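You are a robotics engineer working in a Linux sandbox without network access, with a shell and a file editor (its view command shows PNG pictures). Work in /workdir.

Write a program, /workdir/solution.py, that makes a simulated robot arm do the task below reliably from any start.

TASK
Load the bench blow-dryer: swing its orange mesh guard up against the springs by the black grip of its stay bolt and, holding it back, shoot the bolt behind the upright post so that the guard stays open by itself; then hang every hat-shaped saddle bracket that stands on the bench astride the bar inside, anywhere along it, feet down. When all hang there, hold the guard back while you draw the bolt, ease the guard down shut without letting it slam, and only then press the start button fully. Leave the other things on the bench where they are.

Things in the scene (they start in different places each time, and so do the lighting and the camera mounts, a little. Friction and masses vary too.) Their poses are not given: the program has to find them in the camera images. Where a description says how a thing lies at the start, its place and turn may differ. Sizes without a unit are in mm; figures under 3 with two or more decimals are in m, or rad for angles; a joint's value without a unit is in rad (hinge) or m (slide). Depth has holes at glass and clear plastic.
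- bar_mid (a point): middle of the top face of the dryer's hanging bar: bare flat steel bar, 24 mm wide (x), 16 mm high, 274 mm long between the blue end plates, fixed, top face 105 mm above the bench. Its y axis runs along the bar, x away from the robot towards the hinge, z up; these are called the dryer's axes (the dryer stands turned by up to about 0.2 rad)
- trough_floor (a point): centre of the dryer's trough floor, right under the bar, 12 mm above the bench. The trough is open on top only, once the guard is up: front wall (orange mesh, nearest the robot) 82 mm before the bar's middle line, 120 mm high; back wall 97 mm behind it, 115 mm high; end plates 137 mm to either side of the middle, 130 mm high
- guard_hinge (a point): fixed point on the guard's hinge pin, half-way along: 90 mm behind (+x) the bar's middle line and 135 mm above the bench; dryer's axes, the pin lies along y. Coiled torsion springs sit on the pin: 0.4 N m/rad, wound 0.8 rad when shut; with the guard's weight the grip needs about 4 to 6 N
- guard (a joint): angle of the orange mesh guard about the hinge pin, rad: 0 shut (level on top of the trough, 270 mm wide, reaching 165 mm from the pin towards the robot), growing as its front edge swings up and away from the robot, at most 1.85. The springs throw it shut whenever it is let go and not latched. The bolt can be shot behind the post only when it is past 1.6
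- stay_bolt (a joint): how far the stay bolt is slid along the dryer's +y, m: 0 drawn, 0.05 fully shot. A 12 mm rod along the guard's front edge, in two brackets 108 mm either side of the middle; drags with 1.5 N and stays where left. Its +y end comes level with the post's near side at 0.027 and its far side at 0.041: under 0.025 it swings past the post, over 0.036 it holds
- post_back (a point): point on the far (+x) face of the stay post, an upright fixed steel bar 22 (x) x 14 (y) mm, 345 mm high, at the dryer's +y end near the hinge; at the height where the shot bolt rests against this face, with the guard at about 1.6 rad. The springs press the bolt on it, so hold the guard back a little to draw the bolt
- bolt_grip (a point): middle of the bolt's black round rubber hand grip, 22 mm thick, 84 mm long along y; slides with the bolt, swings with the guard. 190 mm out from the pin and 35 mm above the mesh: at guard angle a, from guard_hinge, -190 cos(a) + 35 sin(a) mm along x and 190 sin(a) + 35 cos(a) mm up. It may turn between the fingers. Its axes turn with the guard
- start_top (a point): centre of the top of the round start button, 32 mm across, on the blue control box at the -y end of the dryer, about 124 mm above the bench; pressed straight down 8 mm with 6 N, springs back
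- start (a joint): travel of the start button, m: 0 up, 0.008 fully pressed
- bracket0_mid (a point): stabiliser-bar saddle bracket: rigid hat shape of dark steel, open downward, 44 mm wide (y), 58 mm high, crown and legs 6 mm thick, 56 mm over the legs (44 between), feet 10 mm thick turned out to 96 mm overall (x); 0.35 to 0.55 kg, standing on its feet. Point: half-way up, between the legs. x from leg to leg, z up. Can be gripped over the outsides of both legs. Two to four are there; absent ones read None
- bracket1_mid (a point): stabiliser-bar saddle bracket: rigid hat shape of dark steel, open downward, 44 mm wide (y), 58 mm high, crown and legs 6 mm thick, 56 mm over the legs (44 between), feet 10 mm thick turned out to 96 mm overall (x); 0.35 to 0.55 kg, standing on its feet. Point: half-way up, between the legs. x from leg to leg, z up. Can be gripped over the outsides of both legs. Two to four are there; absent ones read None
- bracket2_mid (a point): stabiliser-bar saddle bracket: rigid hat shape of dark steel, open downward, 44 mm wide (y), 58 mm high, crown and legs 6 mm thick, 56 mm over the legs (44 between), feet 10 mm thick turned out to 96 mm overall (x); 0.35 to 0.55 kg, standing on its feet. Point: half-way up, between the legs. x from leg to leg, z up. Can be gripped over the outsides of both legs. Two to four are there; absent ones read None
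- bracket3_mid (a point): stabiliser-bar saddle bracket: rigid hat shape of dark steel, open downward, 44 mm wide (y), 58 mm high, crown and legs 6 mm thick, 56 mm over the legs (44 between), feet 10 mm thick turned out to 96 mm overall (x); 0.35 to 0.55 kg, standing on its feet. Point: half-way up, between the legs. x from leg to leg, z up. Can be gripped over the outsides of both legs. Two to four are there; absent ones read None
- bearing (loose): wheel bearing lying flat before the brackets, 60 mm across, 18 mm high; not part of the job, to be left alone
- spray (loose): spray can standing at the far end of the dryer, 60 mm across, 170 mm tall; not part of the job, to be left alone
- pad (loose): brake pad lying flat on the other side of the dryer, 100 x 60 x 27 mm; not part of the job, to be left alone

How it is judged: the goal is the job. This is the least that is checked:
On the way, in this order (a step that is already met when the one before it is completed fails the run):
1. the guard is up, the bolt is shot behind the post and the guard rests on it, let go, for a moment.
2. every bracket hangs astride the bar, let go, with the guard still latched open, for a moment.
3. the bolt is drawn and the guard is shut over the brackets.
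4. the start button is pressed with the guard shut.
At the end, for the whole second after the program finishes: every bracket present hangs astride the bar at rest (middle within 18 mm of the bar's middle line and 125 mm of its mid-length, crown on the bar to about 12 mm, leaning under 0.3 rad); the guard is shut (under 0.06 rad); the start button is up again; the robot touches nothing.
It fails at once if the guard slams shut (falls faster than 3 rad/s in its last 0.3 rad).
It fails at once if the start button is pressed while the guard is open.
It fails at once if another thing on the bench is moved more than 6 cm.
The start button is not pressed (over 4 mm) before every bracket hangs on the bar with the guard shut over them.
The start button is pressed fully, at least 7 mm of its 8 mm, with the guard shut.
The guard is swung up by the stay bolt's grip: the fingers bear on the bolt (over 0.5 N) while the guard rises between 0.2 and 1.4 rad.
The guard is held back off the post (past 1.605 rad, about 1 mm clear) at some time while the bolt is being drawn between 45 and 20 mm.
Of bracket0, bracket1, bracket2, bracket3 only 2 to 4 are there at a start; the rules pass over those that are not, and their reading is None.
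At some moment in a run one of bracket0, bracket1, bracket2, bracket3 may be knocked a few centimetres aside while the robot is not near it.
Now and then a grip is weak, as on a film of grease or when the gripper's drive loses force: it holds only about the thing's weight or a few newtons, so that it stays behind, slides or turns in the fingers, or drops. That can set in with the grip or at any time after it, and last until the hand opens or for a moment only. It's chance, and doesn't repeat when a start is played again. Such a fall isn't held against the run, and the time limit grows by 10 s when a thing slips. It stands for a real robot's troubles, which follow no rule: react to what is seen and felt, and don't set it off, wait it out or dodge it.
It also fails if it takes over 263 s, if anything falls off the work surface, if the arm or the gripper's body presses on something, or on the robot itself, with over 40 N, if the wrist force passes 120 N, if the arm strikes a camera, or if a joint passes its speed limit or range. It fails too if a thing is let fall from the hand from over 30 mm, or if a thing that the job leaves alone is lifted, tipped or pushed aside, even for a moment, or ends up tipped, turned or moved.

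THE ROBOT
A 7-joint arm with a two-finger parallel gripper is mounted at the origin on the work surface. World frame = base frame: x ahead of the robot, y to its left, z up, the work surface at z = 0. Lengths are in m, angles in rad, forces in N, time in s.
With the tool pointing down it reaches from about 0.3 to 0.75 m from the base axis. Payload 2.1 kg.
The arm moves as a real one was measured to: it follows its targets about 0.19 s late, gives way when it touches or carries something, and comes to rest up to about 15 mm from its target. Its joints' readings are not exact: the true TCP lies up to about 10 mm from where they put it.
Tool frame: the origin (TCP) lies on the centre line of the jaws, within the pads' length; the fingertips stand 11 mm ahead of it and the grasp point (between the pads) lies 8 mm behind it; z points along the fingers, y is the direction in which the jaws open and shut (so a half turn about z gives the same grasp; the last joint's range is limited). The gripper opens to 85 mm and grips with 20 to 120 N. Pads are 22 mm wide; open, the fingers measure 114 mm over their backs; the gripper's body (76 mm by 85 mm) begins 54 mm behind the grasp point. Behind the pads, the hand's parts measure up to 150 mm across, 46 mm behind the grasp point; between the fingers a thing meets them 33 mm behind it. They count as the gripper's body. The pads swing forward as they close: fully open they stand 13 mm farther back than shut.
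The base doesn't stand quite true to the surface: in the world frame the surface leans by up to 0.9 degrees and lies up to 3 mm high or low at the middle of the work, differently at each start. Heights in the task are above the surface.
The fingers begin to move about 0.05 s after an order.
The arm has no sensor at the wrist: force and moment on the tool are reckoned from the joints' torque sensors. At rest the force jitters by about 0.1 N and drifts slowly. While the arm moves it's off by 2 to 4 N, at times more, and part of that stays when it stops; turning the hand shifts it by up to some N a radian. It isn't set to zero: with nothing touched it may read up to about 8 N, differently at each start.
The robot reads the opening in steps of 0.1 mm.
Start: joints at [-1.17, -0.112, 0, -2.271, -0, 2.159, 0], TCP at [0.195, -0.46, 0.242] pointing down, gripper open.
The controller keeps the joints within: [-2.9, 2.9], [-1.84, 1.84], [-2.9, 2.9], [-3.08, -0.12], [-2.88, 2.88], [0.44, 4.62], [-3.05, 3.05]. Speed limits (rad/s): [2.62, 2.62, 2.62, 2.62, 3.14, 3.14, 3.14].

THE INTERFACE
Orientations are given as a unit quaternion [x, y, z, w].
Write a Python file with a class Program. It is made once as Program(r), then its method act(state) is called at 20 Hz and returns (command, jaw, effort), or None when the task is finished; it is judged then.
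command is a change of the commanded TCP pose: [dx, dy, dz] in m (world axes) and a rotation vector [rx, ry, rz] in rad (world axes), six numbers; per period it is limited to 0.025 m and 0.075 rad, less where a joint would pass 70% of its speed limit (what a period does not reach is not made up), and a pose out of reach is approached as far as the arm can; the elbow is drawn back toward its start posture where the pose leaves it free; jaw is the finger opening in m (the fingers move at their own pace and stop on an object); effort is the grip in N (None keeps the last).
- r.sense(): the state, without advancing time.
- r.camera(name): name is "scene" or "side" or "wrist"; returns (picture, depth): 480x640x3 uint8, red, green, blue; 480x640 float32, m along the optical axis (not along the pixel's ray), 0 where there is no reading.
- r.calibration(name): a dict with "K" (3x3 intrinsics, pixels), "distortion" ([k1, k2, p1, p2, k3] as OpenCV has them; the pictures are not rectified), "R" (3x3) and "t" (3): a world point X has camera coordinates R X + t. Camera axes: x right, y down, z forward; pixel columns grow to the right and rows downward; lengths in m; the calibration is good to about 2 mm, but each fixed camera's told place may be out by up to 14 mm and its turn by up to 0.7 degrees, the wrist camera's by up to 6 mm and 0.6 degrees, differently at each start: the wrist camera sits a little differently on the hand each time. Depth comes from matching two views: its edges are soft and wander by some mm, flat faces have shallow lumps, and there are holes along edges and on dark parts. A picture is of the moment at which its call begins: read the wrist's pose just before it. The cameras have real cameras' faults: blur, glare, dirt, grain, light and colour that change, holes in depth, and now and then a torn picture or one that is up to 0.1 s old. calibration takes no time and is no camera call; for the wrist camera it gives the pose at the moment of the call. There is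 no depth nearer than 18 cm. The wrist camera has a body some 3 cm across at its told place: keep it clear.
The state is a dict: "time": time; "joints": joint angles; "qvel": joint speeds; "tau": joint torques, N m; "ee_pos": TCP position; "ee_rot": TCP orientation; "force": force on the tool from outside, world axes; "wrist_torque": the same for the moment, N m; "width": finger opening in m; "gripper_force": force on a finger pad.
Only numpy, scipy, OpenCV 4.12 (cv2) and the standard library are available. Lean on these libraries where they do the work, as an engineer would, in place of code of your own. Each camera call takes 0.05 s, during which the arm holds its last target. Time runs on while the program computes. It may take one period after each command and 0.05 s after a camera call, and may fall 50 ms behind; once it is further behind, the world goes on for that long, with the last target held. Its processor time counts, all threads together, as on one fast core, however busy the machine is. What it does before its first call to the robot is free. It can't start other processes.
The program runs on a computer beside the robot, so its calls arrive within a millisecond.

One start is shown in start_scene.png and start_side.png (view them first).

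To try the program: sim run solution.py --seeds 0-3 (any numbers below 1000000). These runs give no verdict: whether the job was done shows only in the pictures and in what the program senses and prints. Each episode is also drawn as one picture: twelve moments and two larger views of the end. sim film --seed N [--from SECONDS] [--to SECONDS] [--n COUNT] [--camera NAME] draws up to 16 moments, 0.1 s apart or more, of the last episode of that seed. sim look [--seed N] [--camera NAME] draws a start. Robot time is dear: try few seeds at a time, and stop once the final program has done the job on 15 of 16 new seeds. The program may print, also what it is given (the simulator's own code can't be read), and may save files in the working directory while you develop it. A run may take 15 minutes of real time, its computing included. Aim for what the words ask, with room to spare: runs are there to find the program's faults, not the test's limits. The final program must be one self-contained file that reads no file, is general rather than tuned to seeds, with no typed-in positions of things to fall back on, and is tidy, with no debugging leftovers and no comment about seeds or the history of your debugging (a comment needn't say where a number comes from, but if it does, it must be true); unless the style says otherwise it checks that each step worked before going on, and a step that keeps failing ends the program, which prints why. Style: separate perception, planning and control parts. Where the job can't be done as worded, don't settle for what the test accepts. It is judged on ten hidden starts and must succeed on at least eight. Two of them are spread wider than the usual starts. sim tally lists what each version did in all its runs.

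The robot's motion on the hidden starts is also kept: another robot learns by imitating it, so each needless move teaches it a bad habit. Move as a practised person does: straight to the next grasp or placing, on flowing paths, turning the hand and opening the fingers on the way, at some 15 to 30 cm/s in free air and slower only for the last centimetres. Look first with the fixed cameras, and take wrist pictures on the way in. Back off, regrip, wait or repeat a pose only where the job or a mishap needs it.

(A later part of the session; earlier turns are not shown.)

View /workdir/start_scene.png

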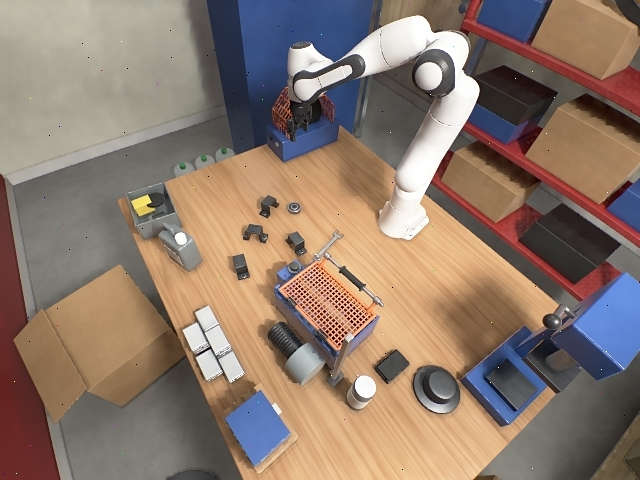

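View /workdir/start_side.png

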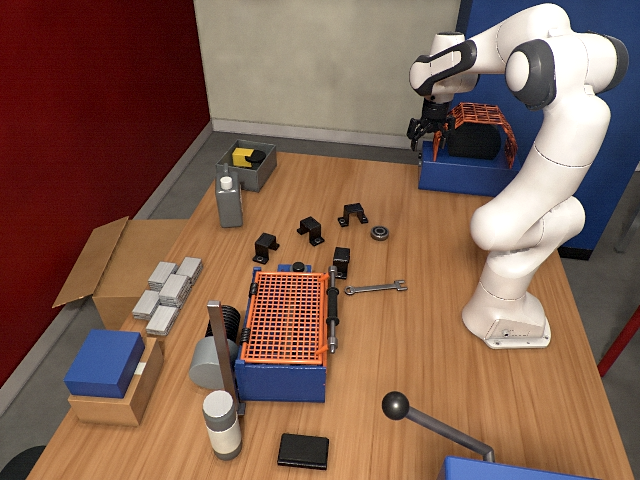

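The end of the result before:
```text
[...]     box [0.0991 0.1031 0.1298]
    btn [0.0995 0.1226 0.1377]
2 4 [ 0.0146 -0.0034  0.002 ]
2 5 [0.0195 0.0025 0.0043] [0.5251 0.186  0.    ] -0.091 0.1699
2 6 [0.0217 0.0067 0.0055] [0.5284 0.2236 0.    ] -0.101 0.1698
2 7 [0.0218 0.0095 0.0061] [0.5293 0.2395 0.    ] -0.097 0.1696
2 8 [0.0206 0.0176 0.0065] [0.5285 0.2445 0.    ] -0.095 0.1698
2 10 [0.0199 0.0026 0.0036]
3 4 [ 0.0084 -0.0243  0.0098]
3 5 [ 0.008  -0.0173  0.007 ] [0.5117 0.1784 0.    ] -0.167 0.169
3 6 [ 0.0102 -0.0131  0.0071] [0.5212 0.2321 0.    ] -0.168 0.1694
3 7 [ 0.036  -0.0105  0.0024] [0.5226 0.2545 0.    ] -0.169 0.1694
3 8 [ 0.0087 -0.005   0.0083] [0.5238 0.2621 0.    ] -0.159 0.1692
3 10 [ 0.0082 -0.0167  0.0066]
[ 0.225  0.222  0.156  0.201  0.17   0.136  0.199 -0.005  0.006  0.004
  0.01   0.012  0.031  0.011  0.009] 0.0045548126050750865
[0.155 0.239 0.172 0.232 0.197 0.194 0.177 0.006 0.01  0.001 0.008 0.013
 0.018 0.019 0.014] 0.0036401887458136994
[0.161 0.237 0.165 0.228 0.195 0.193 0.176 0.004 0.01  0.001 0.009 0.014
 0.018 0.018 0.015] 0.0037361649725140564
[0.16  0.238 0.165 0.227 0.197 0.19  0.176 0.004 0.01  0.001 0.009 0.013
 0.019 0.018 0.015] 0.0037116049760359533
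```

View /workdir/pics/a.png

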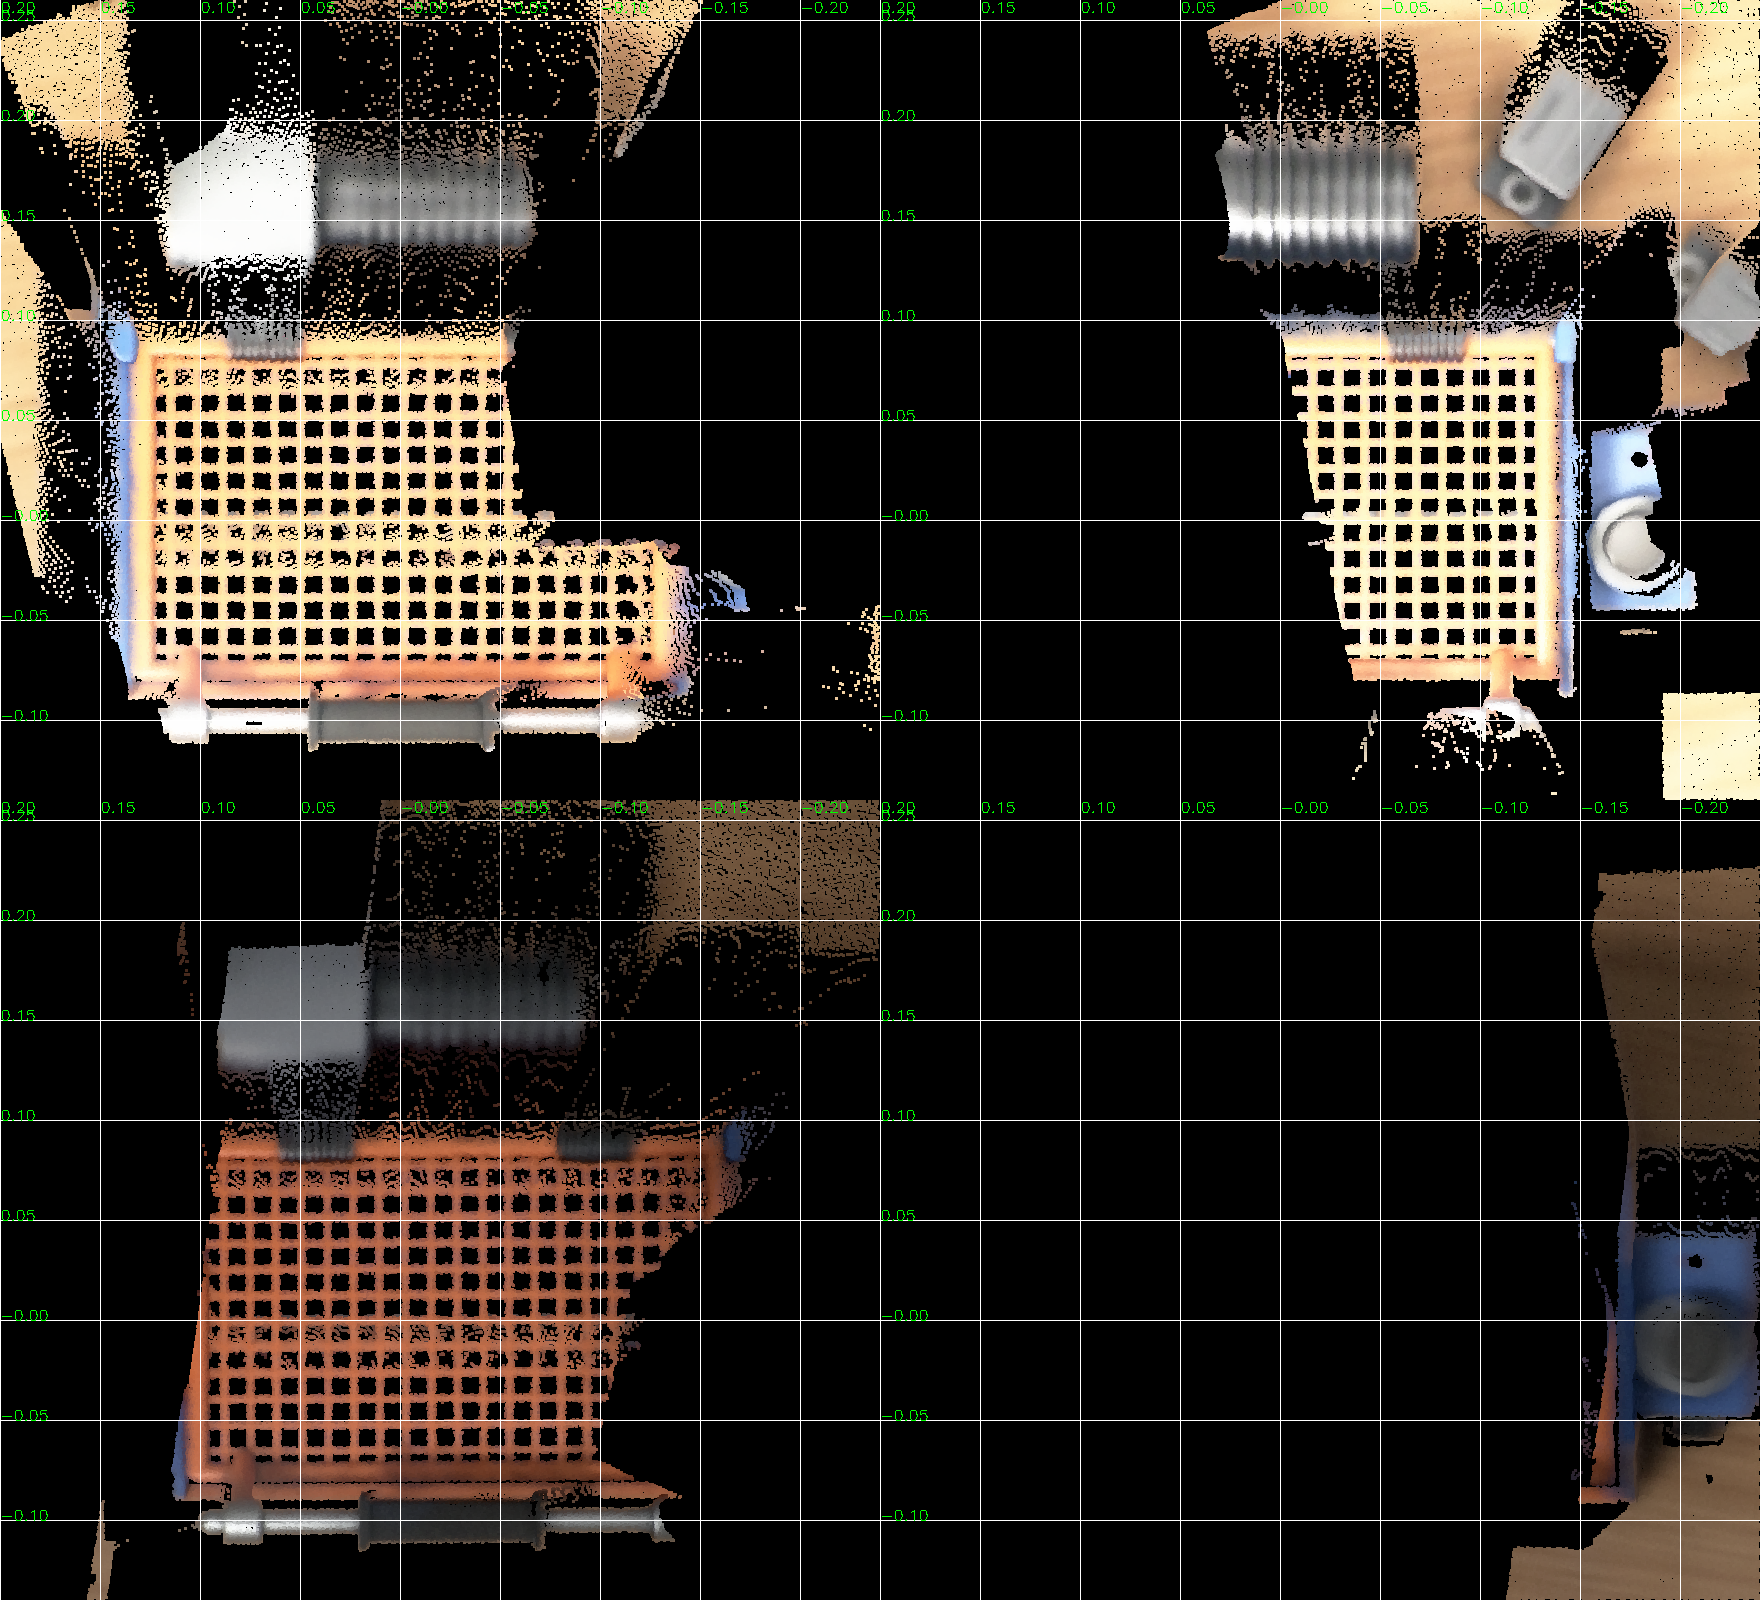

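```bash
cd /workdir; cat > s1_head.py <<'E'
"""Load the bench blow-dryer: latch the guard open, hang the brackets, shut the guard, press start.

Parts: geometry, perception, planning, control, and the task that strings them together.
A hand pose is (x, y, z, roll, pitch, yaw) of the TCP. With all angles zero the hand points down,
its jaws open along x and its camera is on the +y side. Roll turns it about the jaw axis.
"""
from collections import deque
from functools import lru_cache

import cv2
import numpy as np
from scipy.spatial import cKDTree
from scipy.spatial.transform import Rotation

cv2.setNumThreads(1)


class Failure(Exception):
    """A step that could not be made to work."""


# ======================================================================================
# Geometry
# ======================================================================================

HAND_DOWN = np.array([[0., -1, 0], [-1, 0, 0], [0, 0, -1]])
UP = np.array([0., 0, 1])
JAW_OPEN = 0.085
TIP_AHEAD = 0.011                   # shut fingertips ahead of the TCP

# The dryer, in its own axes, from the bench under the middle of the bar.
BAR_TOP, BAR_WIDTH = 0.105, 0.024
HINGE = np.array([0.090, 0, 0.135])
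GUARD_SIZE = (0.165, 0.270)
GRIP_OUT, GRIP_ABOVE = 0.190, 0.035
GRIP_RADIUS = np.hypot(GRIP_OUT, GRIP_ABOVE)
BOLT_TRAVEL = 0.050
LATCH_ANGLE = 1.60
BUTTON_TOP, BUTTON_SIZE, BUTTON_TRAVEL = 0.124, 0.032, 0.008
# Boxes are (x0, x1, y0, y1, z0, z1).
CONTROL_BOX = (-0.060, 0.046, -0.212, -0.140, 0, 0.102)
TROUGH = (-0.090, 0.104, -0.146, 0.146, 0, 0.130)
BLOWER = (0.100, 0.215, -0.072, 0.120, 0, 0.110)
POST = (0.100, 0.127, 0.150, 0.175, 0, 0.345)
OPEN_DRYER = np.array([
    CONTROL_BOX, BLOWER, POST,
    (-0.040, 0.016, -0.206, -0.150, 0, 0.124),          # button and collar
    (-0.090, -0.080, -0.146, 0.146, 0, 0.124),          # front wall
    (0.095, 0.104, -0.146, 0.146, 0, 0.135),            # back wall
    (-0.090, 0.104, -0.146, -0.137, 0, 0.130),          # end plates
    (-0.090, 0.104, 0.137, 0.146, 0, 0.130),
    (-0.012, 0.012, -0.137, 0.137, 0.089, 0.105),       # bar
    (0.084, 0.102, -0.140, 0.140, 0.125, 0.307),        # latched guard
    (0.095, 0.145, -0.122, 0.180, 0.295, 0.340)])       # its bolt

# A bracket, in its own axes, from the bench under its middle.
BRACKET_HEIGHT = 0.058
CROWN_SIZE = (0.056, 0.044)
BRACKET = np.array([
    (-0.028, 0.028, -0.022, 0.022, 0.052, 0.058),
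    (-0.028, -0.022, -0.022, 0.022, 0, 0.058), (0.022, 0.028, -0.022, 0.022, 0, 0.058),
    (-0.048, -0.022, -0.022, 0.022, 0, 0.010), (0.022, 0.048, -0.022, 0.022, 0, 0.010)])
HUNG_FEET = BAR_TOP - 0.052         # height of a hung bracket's feet


def unit(v):
    return v / max(np.linalg.norm(v), 1e-9)


def smoothstep(u):
    u = np.clip(u, 0, 1)
    return u * u * (3 - 2 * u)


def wrap_half(angle):
    """The same line's direction within a quarter turn of zero."""
    return (angle + np.pi / 2) % np.pi - np.pi / 2


def turn_z(angle):
    c, s = np.cos(angle), np.sin(angle)
    return np.array([[c, -s, 0], [s, c, 0], [0, 0, 1]])


def hand_rotation(pose):
    return Rotation.from_euler('xyz', pose[..., 3:]).as_matrix() @ HAND_DOWN


def hand_pose(position, rotation):
    roll, pitch, yaw = Rotation.from_matrix(rotation @ HAND_DOWN.T).as_euler('xyz')
    return np.r_[position, roll, pitch, yaw + 2 * np.pi * (yaw < -2.3)]


def moved(pose, offset):
    return pose + np.r_[offset, 0, 0, 0]


def backed_off(pose, distance):
    """The pose drawn back along the fingers."""
    return moved(pose, -distance * hand_rotation(pose)[:, 2])


def box_distance(points, boxes):
    """Signed distance from points (..., 3) to the nearest of some boxes."""
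    boxes = np.atleast_2d(boxes)
    low, high = boxes[:, 0::2], boxes[:, 1::2]
    d = np.abs(points[..., None, :] - (low + high) / 2) - (high - low) / 2
    return (np.sqrt((np.maximum(d, 0) ** 2).sum(-1)) + np.minimum(d.max(-1), 0)).min(-1)


def over_box(points, box, margin=0.0):
    x, y = points[..., 0], points[..., 1]
    return (x > box[0] - margin) & (x < box[1] + margin) & (y > box[2] - margin) & (y < box[3] + margin)


def box_corners(box):
    return np.array([(x, y, z) for x in box[0:2] for y in box[2:4] for z in box[4:6]])


class Frame:
    """Place and axes of a thing in the world."""

    def __init__(self, origin, axes):
        self.origin, self.axes = np.array(origin, float), axes

    @classmethod
    def standing(cls, origin, yaw, normal=UP):
        y = unit(np.cross(normal, turn_z(yaw)[:, 0]))
        return cls(origin, np.column_stack([np.cross(y, normal), y, normal]))

    @property
    def yaw(self):
        return np.arctan2(self.axes[1, 0], self.axes[0, 0])

    def world(self, local):
        return self.origin + np.asarray(local) @ self.axes.T

    def local(self, world):
        return (np.asarray(world) - self.origin) @ self.axes


def grip_centre(angle, slide=0.0):
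    c, s = np.cos(angle), np.sin(angle)
    return HINGE + [-GRIP_OUT * c + GRIP_ABOVE * s, slide, GRIP_OUT * s + GRIP_ABOVE * c]


def grip_tangent(angle):
    """The way the grip moves as the guard opens, in the dryer's axes."""
    return unit(grip_centre(angle + 0.01) - grip_centre(angle - 0.01))


def on_dryer(dryer, points, margin):
    local = dryer.local(points)
    return np.any([over_box(local, box, margin) for box in (TROUGH, CONTROL_BOX, BLOWER, POST)], 0)


E
cat > s2_perc.py <<'E'
# ======================================================================================
# Perception
# ======================================================================================

CELL = 0.002


class Camera:
    """One camera, with its table of pixel rays and a correction to its told place."""

    def __init__(self, robot, name, stride):
        self.robot, self.name, self.stride = robot, name, stride
        told = robot.calibration(name)
        self.K, self.distortion = told['K'], told['distortion']
        v, u = np.mgrid[0:480:stride, 0:640:stride]
        self.rays = self.pixel_rays(np.stack([u, v], -1)).reshape(*u.shape, 3)
        self.shift = np.zeros(3)                        # in camera axes

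    def pixel_rays(self, pixels):
        flat = cv2.undistortPoints(np.float32(pixels).reshape(-1, 1, 2), self.K, self.distortion)[:, 0]
        return np.c_[flat, np.ones(len(flat), np.float32)]

    def take(self):
        told = self.robot.calibration(self.name)
        picture, depth = self.robot.camera(self.name)
        return View(self, Frame(told['R'].T @ (self.shift - told['t']), told['R'].T), picture, depth)

    def calibrate_on_fingers(self):
        """Correct the wrist camera's place from the open fingertips, which show as holes in depth."""
        state = self.robot.sense()
        view = self.take()
        holes = cv2.morphologyEx(np.uint8(view.depth == 0), cv2.MORPH_OPEN, np.ones((5, 5), np.uint8))
        labels = cv2.connectedComponents(holes)[1]
        hand_mask = (labels == labels[-1, 320]) & (holes > 0)
        pixels = []
        for first, last in ((60, 260), (300, 560)):
            rows = np.flatnonzero(hand_mask[:-3, first:last].any(1))
            if not len(rows) or not hand_mask[rows[0] + 2, first:last].any():
                return False
            pixels.append((first + np.flatnonzero(hand_mask[rows[0] + 2, first:last])[-1], rows[0]))
        # Each hole ends on its right at a fingertip corner: one finger's inside, the other's outside.
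        half = state['width'] / 2
        hand = Frame(state['ee_pos'], Rotation.from_quat(state['ee_rot']).as_matrix())
        corners = view.frame.local(hand.world([(-0.011, half, -0.003), (-0.011, -half - 0.0078, -0.003)]))
        across = [np.eye(3) - np.outer(unit(ray), unit(ray)) for ray in self.pixel_rays(pixels)]
        shift = np.linalg.solve(sum(across), sum(a @ c for a, c in zip(across, corners)))
        if np.abs(shift).max() > 0.012:
            return False
        self.shift = self.shift + shift
        return True


class View:
    """A picture and its depth as world points, with their heights above the bench."""

    def __init__(self, camera, frame, picture, depth):
        self.camera, self.frame, self.picture, self.depth = camera, frame, picture, depth
        coarse = depth[::camera.stride, ::camera.stride]
        self.valid = (coarse > 0) & (coarse < 2.0)
        self.points = frame.world(camera.rays[self.valid] * coarse[self.valid, None])
        self.plane = np.zeros(3)                        # bench z = plane . (x, y, 1)
        self.height = self.points[:, 2]

    def find_bench(self, expected, dryer=None):
        """Fit the bench near the expected plane. False if too little of it shows."""
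        pts = self.points[::13]
        keep = (pts[:, 0] > 0.1) & (pts[:, 0] < 0.85) & (np.abs(pts[:, 1]) < 0.6)
        if dryer is not None:
            keep &= ~on_dryer(dryer, pts, 0.01)
        rows = np.c_[pts[keep, :2], np.ones(keep.sum())]
        error = pts[keep, 2] - rows @ expected
        change, found = np.zeros(3), True
        for tolerance in (0.04, 0.02, 0.01, 0.006, 0.004):
            near = np.abs(error - rows @ change) < tolerance
            if near.sum() < 150:
                change, found = np.zeros(3), False
                break
            change = np.linalg.solve(rows[near].T @ rows[near] + np.diag([0.05, 0.05, 0]),
                                     rows[near].T @ error[near])
        self.plane = expected + change
        self.height = self.points[:, 2] - self.points[:, :2] @ self.plane[:2] - self.plane[2]
        return found

    @property
    def normal(self):
        return unit(np.r_[-self.plane[:2], 1])

    def on_bench(self, xy):
        return np.r_[xy, self.plane @ np.r_[xy, 1]]

    def feet(self, chosen):
        """The (x, y) on the bench straight under some of the points."""
        return self.points[chosen, :2] - self.height[chosen, None] * self.normal[:2]

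    def pixels(self, world):
        local = self.frame.local(world).reshape(-1, 1, 3)
        return cv2.projectPoints(local, np.zeros(3), np.zeros(3), self.camera.K, self.camera.distortion)[0][:, 0]

    def solid(self):
        """Which points lie on surfaces, not on the smear across a depth edge."""
        span = cv2.morphologyEx(self.depth, cv2.MORPH_GRADIENT, np.ones((3, 3), np.uint8))
        return span[::self.camera.stride, ::self.camera.stride][self.valid] < 0.02


def rasterise(xy, values, centre, half, cell):
    """Top-down grid [ix, iy] of mean values, 2 half + 1 cells wide, zero where there is no point."""
    size = 2 * half + 1
    index = np.rint((xy - centre) / cell).astype(int) + half
    inside = ((index >= 0) & (index < size)).all(1)
    flat = index[inside] @ [size, 1]
    total = np.bincount(flat, np.broadcast_to(values, len(xy))[inside], size * size)
    return np.float32(total / np.maximum(np.bincount(flat, minlength=size * size), 1)).reshape(size, size)


def clusters(xy, cell):
    """Index arrays of the groups of touching points."""
    if not len(xy):
        return []
    index = np.int32((xy - xy.min(0)) / cell)
    grid = np.zeros(index.max(0) + 1, np.uint8)
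    grid[tuple(index.T)] = 1
    count, labels = cv2.connectedComponents(grid)
    label = labels[tuple(index.T)]
    return [np.flatnonzero(label == k) for k in range(1, count)]


@lru_cache(maxsize=None)
def face_kernel(size, yaw, cell):
    """Soft-edged top-down mask of a rectangle (two sizes) or a disc (one)."""
    half = int(np.linalg.norm(size) / 2 / cell) + 2
    x, y = np.mgrid[-half:half + 1, -half:half + 1] * cell
    if len(size) == 1:
        inside = size[0] / 2 - np.hypot(x, y)
    else:
        c, s = np.cos(yaw), np.sin(yaw)
        inside = np.minimum(size[0] / 2 - np.abs(c * x + s * y), size[1] / 2 - np.abs(c * y - s * x))
    return np.float32(np.clip(inside / cell + 0.5, 0, 1))


def fit_face(view, guess, size):
    """Fit a level rectangle or disc near a point, even when it is partly hidden.

    Rays that end in the face's plane vote for it and rays that pass through vote against.
    Returns (centre, yaw), or None if the face is not there or the view does not pin it down.
    """
    half = 30
    frame = Frame.standing(guess, 0, view.normal)
    eye = frame.local(view.frame.origin)
    pts = frame.local(view.points[np.abs(view.points[:, :2] - guess[:2]).max(1) < 0.16])
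    core = pts[(np.hypot(pts[:, 0], pts[:, 1]) < 0.4 * min(size)) & (np.abs(pts[:, 2]) < 0.012)]
    if len(core) < 15:
        return None
    level = np.median(core[:, 2])
    pts = pts[pts[:, 2] < level + 0.005]
    crossing = eye[:2] + (pts[:, :2] - eye[:2]) * ((eye[2] - level) / (eye[2] - pts[:, 2:]))
    votes = rasterise(crossing, np.where(pts[:, 2] > level - 0.005, 1.0, -1.0), np.zeros(2), half, CELL)
    yaws = np.arange(36) * np.pi / 36 if len(size) == 2 else np.zeros(1)
    kernels = [face_kernel(size, yaw, CELL) for yaw in yaws]
    score = np.stack([cv2.filter2D(votes, -1, k, borderType=cv2.BORDER_CONSTANT) for k in kernels])
    area = kernels[0].sum()
    weight = np.exp((score - score.max()) / (0.012 * area))
    weight /= weight.sum()
    offsets = (np.arange(2 * half + 1) - half) * CELL
    margins = weight.sum((0, 2)), weight.sum((0, 1))
    centre = np.array([m @ offsets for m in margins])
    spread = np.sqrt(sum(m @ (offsets - c) ** 2 for m, c in zip(margins, centre)))
    heading = weight.sum((1, 2)) @ np.exp(2j * yaws)
    if score.max() < max(0.3 * area, 0.7 * (votes > 0).sum()) or spread > 0.003 or abs(heading) < 0.98:
        return None
    return frame.world([*centre, level]), np.angle(heading) / 2


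def dryer_from_afar(views):
    """Rough frame of the dryer from the fixed cameras: the orange rectangle at the guard's height."""
    cell, half, centre = 0.006, 90, np.array([0.52, 0.0])
    votes = 0
    for view in views:
        colour = np.float32(view.picture[::view.camera.stride, ::view.camera.stride][view.valid])
        orange = (colour[:, 0] - colour[:, 2] > 0.2 * colour[:, 0]) & (np.abs(view.height - 0.130) < 0.022)
        votes = votes + rasterise(view.feet(orange), 1.0, centre, half, cell)
    votes = cv2.morphologyEx(votes, cv2.MORPH_CLOSE, np.ones((5, 5), np.uint8))
    yaws = np.arange(-0.5, 0.51, 0.04)
    kernels = [face_kernel(GUARD_SIZE, yaw, cell) for yaw in yaws]
    score = np.stack([cv2.filter2D(votes - 0.5, -1, k) for k in kernels]) / kernels[0].sum()
    if score.max() < 0.2:
        return None
    k, i, j = (index.mean() for index in np.nonzero(score > score.max() - 0.02))
    yaw = np.interp(k, np.arange(len(yaws)), yaws)
    middle = np.r_[centre + (np.array([i, j]) - half) * cell, 0]
    return Frame.standing(middle - turn_z(yaw)[:, 0] * (HINGE[0] - GUARD_SIZE[0] / 2), yaw)


def bolt_radius(along):
    """Radius of the drawn bolt with its grip, flanges and sleeves, along the dryer's y."""
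    return np.interp(np.abs(along), [0.041, 0.042, 0.046, 0.047, 0.097, 0.099, 0.117, 0.119],
                     [0.011, 0.016, 0.016, 0.006, 0.006, 0.011, 0.011, 0.006])


def dryer_from_bolt(view, rough):
    """Frame of the shut dryer from a wrist view of its stay bolt."""
    axis = grip_centre(0)
    frame = Frame.standing(view.on_bench(rough.origin[:2]), rough.yaw, view.normal)
    pts = frame.local(view.points[np.abs(view.height - axis[2] - 0.006) < 0.012]) - axis
    pts = pts[(np.abs(pts[:, 0]) < 0.055) & (np.abs(pts[:, 1]) < 0.16)]
    if len(pts) < 250 or np.ptp(pts[:, 1]) < 0.12:
        return None
    x, y, z = pts[::max(1, len(pts) // 700)].T
    line = np.c_[np.ones(len(y)), y]
    fit = np.array([np.median(x), 0.0])
    for tolerance in (0.04, 0.02, 0.015):
        near = np.abs(x - line @ fit) < tolerance
        fit = np.linalg.lstsq(line[near], x[near], rcond=None)[0]
    shifts = np.arange(-0.05, 0.0501, 0.001)
    profiles = bolt_radius(y - shifts[:, None])
    for scale in (0.003, 0.002, 0.0015, 0.0015):
        side = x - line @ fit
        radius = np.hypot(side, z)
        match = np.exp(-((radius - profiles) / scale) ** 2)
        best = match.sum(1).argmax()
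        rows = line * (side / radius * match[best])[:, None]
        fit = fit + np.linalg.lstsq(rows, (radius - profiles[best]) * match[best], rcond=None)[0]
    along = y[match[best] > 0.3] - shifts[best]
    if match[best].mean() < 0.45 or (np.abs(along) < 0.04).sum() < 40 or (np.abs(along) > 0.05).sum() < 40:
        return None
    grip = frame.world(axis + [fit[0] + fit[1] * shifts[best], shifts[best], 0])
    found = Frame.standing(grip, frame.yaw - np.arctan(fit[1]), view.normal)
    return Frame(found.world(-axis), found.axes)


def find_button(view, dryer):
    """Centre of the button's top: the disc at its height on the control box."""
    pts = view.points[np.abs(view.height - BUTTON_TOP) < 0.004]
    local = dryer.local(pts)
    pts = pts[over_box(local, CONTROL_BOX, 0.02) & (local[:, 1] < TROUGH[2] - 0.012)]
    groups = clusters(pts[:, :2], 0.003)
    if not groups:
        return None
    face = fit_face(view, np.median(pts[max(groups, key=len)], 0), (BUTTON_SIZE,))
    return None if face is None else face[0]


def bar_offset(view, dryer, taken):
    """How far the bar is seen from where the dryer's frame has it, in the dryer's axes."""
    pts = dryer.local(view.points)
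    keep = (np.abs(pts[:, 0]) < 0.04) & (np.abs(pts[:, 1]) < 0.12) & (np.abs(pts[:, 2] - BAR_TOP) < 0.012)
    for along in taken:
        keep &= np.abs(pts[:, 1] - along) > 0.04
    pts = pts[keep]
    if len(pts) < 150:
        return None
    level = np.median(pts[:, 2])
    left, right = np.percentile(pts[np.abs(pts[:, 2] - level) < 0.003, 0], [3, 97])
    if abs(right - left - BAR_WIDTH) > 0.005:
        return None
    return np.array([(left + right) / 2, 0, level - BAR_TOP])


def brackets_from_afar(views, dryer):
    """Rough frames of the standing brackets from the fixed cameras."""
    spots = []
    for view in views:
        chosen = np.flatnonzero((view.height > 0.03) & (view.height < 0.25) & in_reach(view.points))
        chosen = chosen[(dryer.local(view.points[chosen])[:, 1] < 0.03) & ~on_dryer(dryer, view.points[chosen], 0.012)]
        xy, height = view.feet(chosen), view.height[chosen]
        for group in clusters(xy, 0.006):
            if len(group) < 30 or not 0.042 < np.percentile(height[group], 95) < 0.075:
                continue
            top = group[height[group] > np.percentile(height[group], 95) - 0.012]
            middle = np.median(xy[top], 0)
            if np.ptp(xy[top], axis=0).max() < 0.1 and all(np.linalg.norm(middle - s) > 0.06 for s in spots):
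                spots.append(middle)
    found = []
    yaws = np.arange(18) * np.pi / 18
    for spot in spots:
        scores, places = zip(*(match_outline(view, spot, yaws) for view in views))
        best = np.sum(scores, 0).argmax()
        weight = np.maximum([s[best] for s in scores], 1e-3) ** 2
        if max(s[best] for s in scores) > 0.35:
            xy = np.average([p[best] for p in places], 0, weight)
            found.append(Frame.standing([*xy, 0], wrap_half(yaws[best])))
    return found


def match_outline(view, spot, yaws):
    """For each yaw, how well a bracket's outline covers the dark pixels near a spot, and where."""
    half, slack = 44, 9
    base = view.on_bench(spot)
    middle = np.rint(view.pixels(base + 0.03 * UP)[0]).astype(int)
    red = cv2.getRectSubPix(np.ascontiguousarray(view.picture[..., 0]), (2 * half + 1,) * 2, middle.tolist())
    dark = np.float32(np.clip((0.55 - red / max(np.percentile(red, 70), 1)) * 8, -1, 1))
    steps = view.pixels(base + np.diag([0.01, 0.01, 0]))
    per_pixel = np.linalg.inv((steps[:2] - steps[2]).T / 0.01)
    corners = np.vstack([box_corners(box) for box in BRACKET])
    scores, places, areas = [], [], []
    for yaw in yaws:
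        mask = np.zeros((2 * (half - slack) + 1,) * 2, np.uint8)
        for box in (view.pixels(base + corners @ turn_z(yaw).T) - middle + half - slack).reshape(-1, 8, 2):
            cv2.fillConvexPoly(mask, cv2.convexHull(np.int32(box * 16)), 1, shift=4)
        _, score, _, where = cv2.minMaxLoc(cv2.matchTemplate(dark, np.float32(mask), cv2.TM_CCORR))
        scores.append(score)
        areas.append(mask.sum())
        places.append(spot + per_pixel @ (np.array(where) - slack))
    return np.array(scores) / np.mean(areas), np.array(places)


def in_reach(points):
    radius = np.hypot(points[..., 0], points[..., 1])
    return (radius > 0.24) & (radius < 0.86) & (points[..., 0] > 0.15)


def find_brackets(view, dryer):
    """Frames of the brackets that a wrist view shows standing on the bench."""
    pts = view.points[np.abs(view.height - BRACKET_HEIGHT) < 0.005]
    pts = pts[in_reach(pts) & ~on_dryer(dryer, pts, 0.0)]
    found = []
    for group in clusters(pts[:, :2], 0.005):
        if len(group) < 120 or np.ptp(pts[group, :2], axis=0).max() > 0.11:
            continue
        face = fit_face(view, np.median(pts[group], 0), CROWN_SIZE)
        if face is not None:
            found.append(Frame.standing(face[0] - BRACKET_HEIGHT * view.normal, face[1], view.normal))
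    return found


def find_clutter(views, dryer):
    """Points on the things, other than the dryer, that are taller than a bracket."""
    pts = np.vstack([np.c_[view.feet(tall), view.height[tall]] for view in views
                     for tall in [(view.height > 0.075) & (view.height < 0.21) & view.solid()]])
    pts = pts[(np.hypot(pts[:, 0], pts[:, 1]) > 0.24) & (np.abs(pts[:, :2]).max(1) < 1.0)]
    cells, counts = np.unique(np.rint(pts[~on_dryer(dryer, pts, 0.05)] / 0.015), axis=0, return_counts=True)
    return cells[counts > 2] * 0.015


class Landmark:
    """A thing's place over successive pictures. Since a picture may be old or torn,
    a sighting is believed only once another agrees with it."""

    def __init__(self, frame=None):
        self.frame = frame
        self.sightings = []
        self.confirmed_at = -np.inf

    def add(self, frame, time):
        agrees = any(np.linalg.norm(frame.origin - old.origin) < 0.005
                     and abs(wrap_half(frame.yaw - old.yaw)) < 0.08 for old in self.sightings[-4:])
        if agrees or self.confirmed_at < 0:
            self.frame = frame
        if agrees:
            self.confirmed_at = time
        self.sightings.append(frame)


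E
cat s1_head.py s2_perc.py > sol.py
cat > t1.py <<'E'
from sol import *
import pickle,time
np.set_printoptions(precision=4,suppress=True,linewidth=160)
class Fake:
    def set(s,st,c,im,z): s.st,s.c,s.im,s.z=st,c,im,z;return s
    def sense(s): return s.st
    def calibration(s,n): return s.c
    def camera(s,n): return s.im,s.z
if __name__=='__main__':
 ims=[]
 for i in range(8):
    d=pickle.load(open(f'data/p{i}.pkl','rb'));t=time.process_time()
    V=[Camera(Fake().set(d['state'],*d[n][0]),n,1).take() for n in('scene','side')];t1=time.process_time()
    for v in V:v.find_bench(np.zeros(3))
    D=dryer_from_afar(V);B=brackets_from_afar(V,D);C=find_clutter(V,D)
    print(i,D.origin,round(D.yaw,2),[np.r_[b.origin[:2],b.yaw].round(3) for b in B],len(C),round(t1-t,2),round(time.process_time()-t1,2))
    im=V[1].picture[...,::-1].copy();im=cv2.resize(im,None,fx=2,fy=2)
    for b in B:
        for box in BRACKET[[0,3,4]]:
            cv2.polylines(im,[cv2.convexHull(np.int32(2*V[1].pixels(b.world(box_corners(box))+V[1].on_bench(b.origin[:2])[2]*UP)))],True,(0,255,0))
    for p in V[1].pixels(C): cv2.circle(im,np.int32(2*p).tolist(),1,(255,0,255))
    ims.append(im[300:660,400:880])
 cv2.imwrite('pics/a.png',np.vstack([np.hstack(ims[:4]),np.hstack(ims[4:])]))
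 for f in range(4):
  log,shots=pickle.load(open(f'data/q{f}.pkl','rb'))
  V=[Camera(Fake().set(*s[1:]),s[0],1).take() for s in shots[:2]]
  for v in V:v.find_bench(np.zeros(3))
  D=dryer_from_afar(V);F=Fake().set(*shots[2][1:]);W=Camera(F,'wrist',2);print(f,D.origin,D.yaw,W.calibrate_on_fingers(),W.shift)
  for k,s in enumerate(shots[2:]):
    F.set(*s[1:]);t=time.process_time();v=W.take();v.find_bench(np.zeros(3),D);d=dryer_from_bolt(v,D);B=find_brackets(v,D);bt=find_button(v,D)
    if d is not None:D=d
    print('  ',k,v.plane,None if d is None else np.r_[d.origin,d.yaw],bt,[np.r_[b.origin,b.yaw].round(3) for b in B],round(time.process_time()-t,3))
E
OMP_NUM_THREADS=1 OPENBLAS_NUM_THREADS=1 python3 t1.py
```

View /workdir/pics/a.png

```text
0 [0.5186 0.0187 0.    ] -0.12 [array([ 0.34 , -0.288,  0.524]), array([ 0.579, -0.208,  0.698]), array([ 0.693, -0.112,  1.396])] 1250 0.1 0.19
1 [0.4733 0.2236 0.    ] -0.11 [array([ 0.376, -0.368, -1.571]), array([ 0.42 , -0.202,  1.396]), array([ 0.517, -0.364, -1.222]), array([ 0.696, -0.121,  1.047])] 1291 0.11 0.2
2 [0.5361 0.0502 0.    ] 0.06 [array([ 0.485, -0.317, -0.349]), array([ 0.697, -0.17 ,  0.175])] 1282 0.09 0.2
3 [0.483  0.2481 0.    ] 0.16 [array([ 0.443, -0.307,  1.047]), array([ 0.596, -0.055, -0.698])] 1397 0.1 0.2
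4 [0.4993 0.2112 0.    ] -0.13 [array([ 0.388, -0.234,  0.873]), array([ 0.568, -0.068,  1.396])] 1340 0.09 0.2
5 [0.5157 0.2064 0.    ] -0.04 [array([ 0.469, -0.317, -1.571]), array([ 0.669, -0.169,  0.698])] 1282 0.1 0.2
6 [0.5318 0.1257 0.    ] 0.01 [array([ 0.491, -0.272, -1.396]), array([ 0.618, -0.232,  0.698]), array([ 0.701, -0.099, -0.698])] 1346 0.09 0.24
7 [0.5395 0.1454 0.    ] -0.08 [array([ 0.51 , -0.238, -0.524]), array([ 0.711, -0.025,  1.222]), array([ 0.8  ,  0.11 , -1.571])] 1350 0.09 0.2
0 [0.5205 0.0204 0.    ] -0.15263157894736862 True [-0.0025 -0.0053  0.0013]
   0 [-0.0129 -0.0177 -0.0026] None None [array([ 0.341, -0.307, -0.001,  0.582])] 0.036
   1 [-0.0104 -0.0182 -0.0016] None None [array([ 0.343, -0.307,  0.001,  0.605])] 0.036
   2 [-0.0032 -0.0179 -0.0002] None None [array([ 0.354, -0.3  ,  0.004,  0.595])] 0.067
   3 [-0.0023 -0.0154  0.0009] None [ 0.4933 -0.1617  0.1143] [array([ 0.349, -0.304,  0.005,  0.609]), array([ 0.589, -0.229,  0.003,  0.706])] 0.076
   4 [ 0.003  -0.0126  0.0025] None None [array([ 0.702, -0.157,  0.007, -0.78 ])] 0.069
   5 [ 0.008  -0.0108  0.0035] [ 0.5436  0.0244  0.0076 -0.1985] [ 0.4962 -0.1435  0.1327] [array([ 0.704, -0.149,  0.011, -0.796])] 0.041
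   6 [ 0.0078 -0.0088  0.0038] [ 0.5432  0.0183  0.0079 -0.1983] None [] 0.008
   7 [ 0.0356 -0.0119 -0.0126] [ 0.5469  0.0207  0.0066 -0.1973] None [] 0.008
   8 [ 0.0079 -0.0015  0.0049] [ 0.5431  0.0235  0.0092 -0.1972] None [] 0.035
   9 [ 0.005  -0.0029  0.0063] [ 0.5403  0.0246  0.009  -0.2022] None [] 0.036
   10 [ 0.0047 -0.0129  0.0016] None [ 0.4956 -0.1504  0.1295] [array([ 0.703, -0.157,  0.007, -0.804])] 0.067
   11 [-0.0006 -0.0139  0.0003] None None [array([ 0.35 , -0.302,  0.004,  0.612]), array([ 0.591, -0.226,  0.003,  0.712])] 0.072
1 [0.4834 0.2484 0.    ] 0.16782608695652143 True [ 0.0034 -0.0044 -0.0002]
   0 [-0.0194 -0.0249  0.0011] None None [] 0.006
   1 [-0.0174 -0.0261  0.0016] None None [array([ 0.448, -0.318,  0.002,  1.048])] 0.037
   2 [-0.0095 -0.027   0.0018] None None [array([ 0.451, -0.315,  0.006,  1.107])] 0.038
   3 [-0.0086 -0.0255  0.0021] None None [array([ 0.445, -0.318,  0.006,  1.109])] 0.038
   4 [-0.0008 -0.0201  0.0052] None None [array([ 0.606, -0.067,  0.006, -0.452])] 0.044
   5 [ 0.0075 -0.0158  0.0062] [0.495  0.2574 0.0059 0.177 ] None [] 0.013
   6 [ 0.0066 -0.0095  0.0056] [0.4969 0.2515 0.0065 0.1757] None [] 0.009
   7 [ 0.0068 -0.0068  0.0055] [0.4962 0.2545 0.0072 0.1767] None [] 0.008
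   8 [ 0.0057 -0.0002  0.0056] [0.494  0.2582 0.0084 0.1773] None [] 0.035
   9 [ 0.0161 -0.0015  0.0025] None None [] 0.008
   10 [ 0.0045 -0.013   0.0039] None None [] 0.039
   11 [-0.0069 -0.0229  0.0017] None None [array([ 0.446, -0.315,  0.006,  1.099])] 0.04
2 [0.5165 0.2064 0.    ] -0.050769230769231025 True [-0.0023  0.0029 -0.0017]
   0 [-0.0054 -0.0071 -0.0044] None None [] 0.005
   1 [-0.0022 -0.0083 -0.0046] None None [array([ 0.461, -0.333, -0.003, -1.564])] 0.035
   2 [ 0.0057 -0.01   -0.0056] None None [array([ 0.473, -0.326,  0.   ,  1.567])] 0.038
   3 [ 0.0069 -0.0082 -0.0055] None None [array([ 0.466, -0.328,  0.001, -1.568])] 0.066
   4 [ 0.0147 -0.0033 -0.0039] None None [] 0.013
   5 [ 0.0196  0.0026 -0.0038] [ 0.5305  0.2081  0.0071 -0.0968] None [] 0.008
   6 [ 0.0216  0.0068 -0.0045] [ 0.531   0.2111  0.0084 -0.0967] None [] 0.008
   7 [ 0.0224  0.0094 -0.0047] [ 0.5307  0.2123  0.0092 -0.0954] None [] 0.008
   8 [ 0.0214  0.0171 -0.0046] [ 0.5286  0.2167  0.0105 -0.0931] None [] 0.061
   9 [ 0.0209  0.0196 -0.0053] [ 0.5251  0.2181  0.0099 -0.1029] None [] 0.008
   10 [ 0.0199  0.0027 -0.0061] None None [] 0.009
   11 [ 0.0084 -0.0065 -0.0059] None None [array([ 0.466, -0.326,  0.   ,  1.529])] 0.038
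3 [0.4982 0.2114 0.    ] -0.1560000000000002 True [-0.0009  0.0007 -0.0042]
   0 [-0.0155 -0.0272  0.002 ] None None [] 0.006
   1 [-0.0122 -0.0279  0.0022] None None [array([ 0.384, -0.244,  0.004,  0.736])] 0.037
   2 [-0.0056 -0.0289  0.0027] None None [array([ 0.396, -0.24 ,  0.007,  0.755])] 0.04
   3 [-0.0047 -0.0277  0.0029] None None [array([ 0.39 , -0.244,  0.008,  0.774])] 0.04
   4 [ 0.0083 -0.0244  0.0062] None None [array([ 0.573, -0.052,  0.012,  1.352])] 0.076
   5 [ 0.0081 -0.0171  0.0067] [ 0.5191  0.211   0.0073 -0.1675] None [] 0.013
   6 [ 0.0105 -0.0131  0.0064] [ 0.5208  0.2157  0.009  -0.1683] None [] 0.007
   7 [ 0.0362 -0.0103 -0.0097] [ 0.5231  0.2194  0.007  -0.1673] None [] 0.007
   8 [ 0.0096 -0.0055  0.0069] None None [] 0.008
   9 [ 0.0094 -0.0055  0.0068] None None [] 0.008
   10 [ 0.008  -0.0167  0.0045] None None [] 0.01
   11 [-0.0029 -0.025   0.0026] None None [array([ 0.391, -0.24 ,  0.008,  0.755])] 0.041
```

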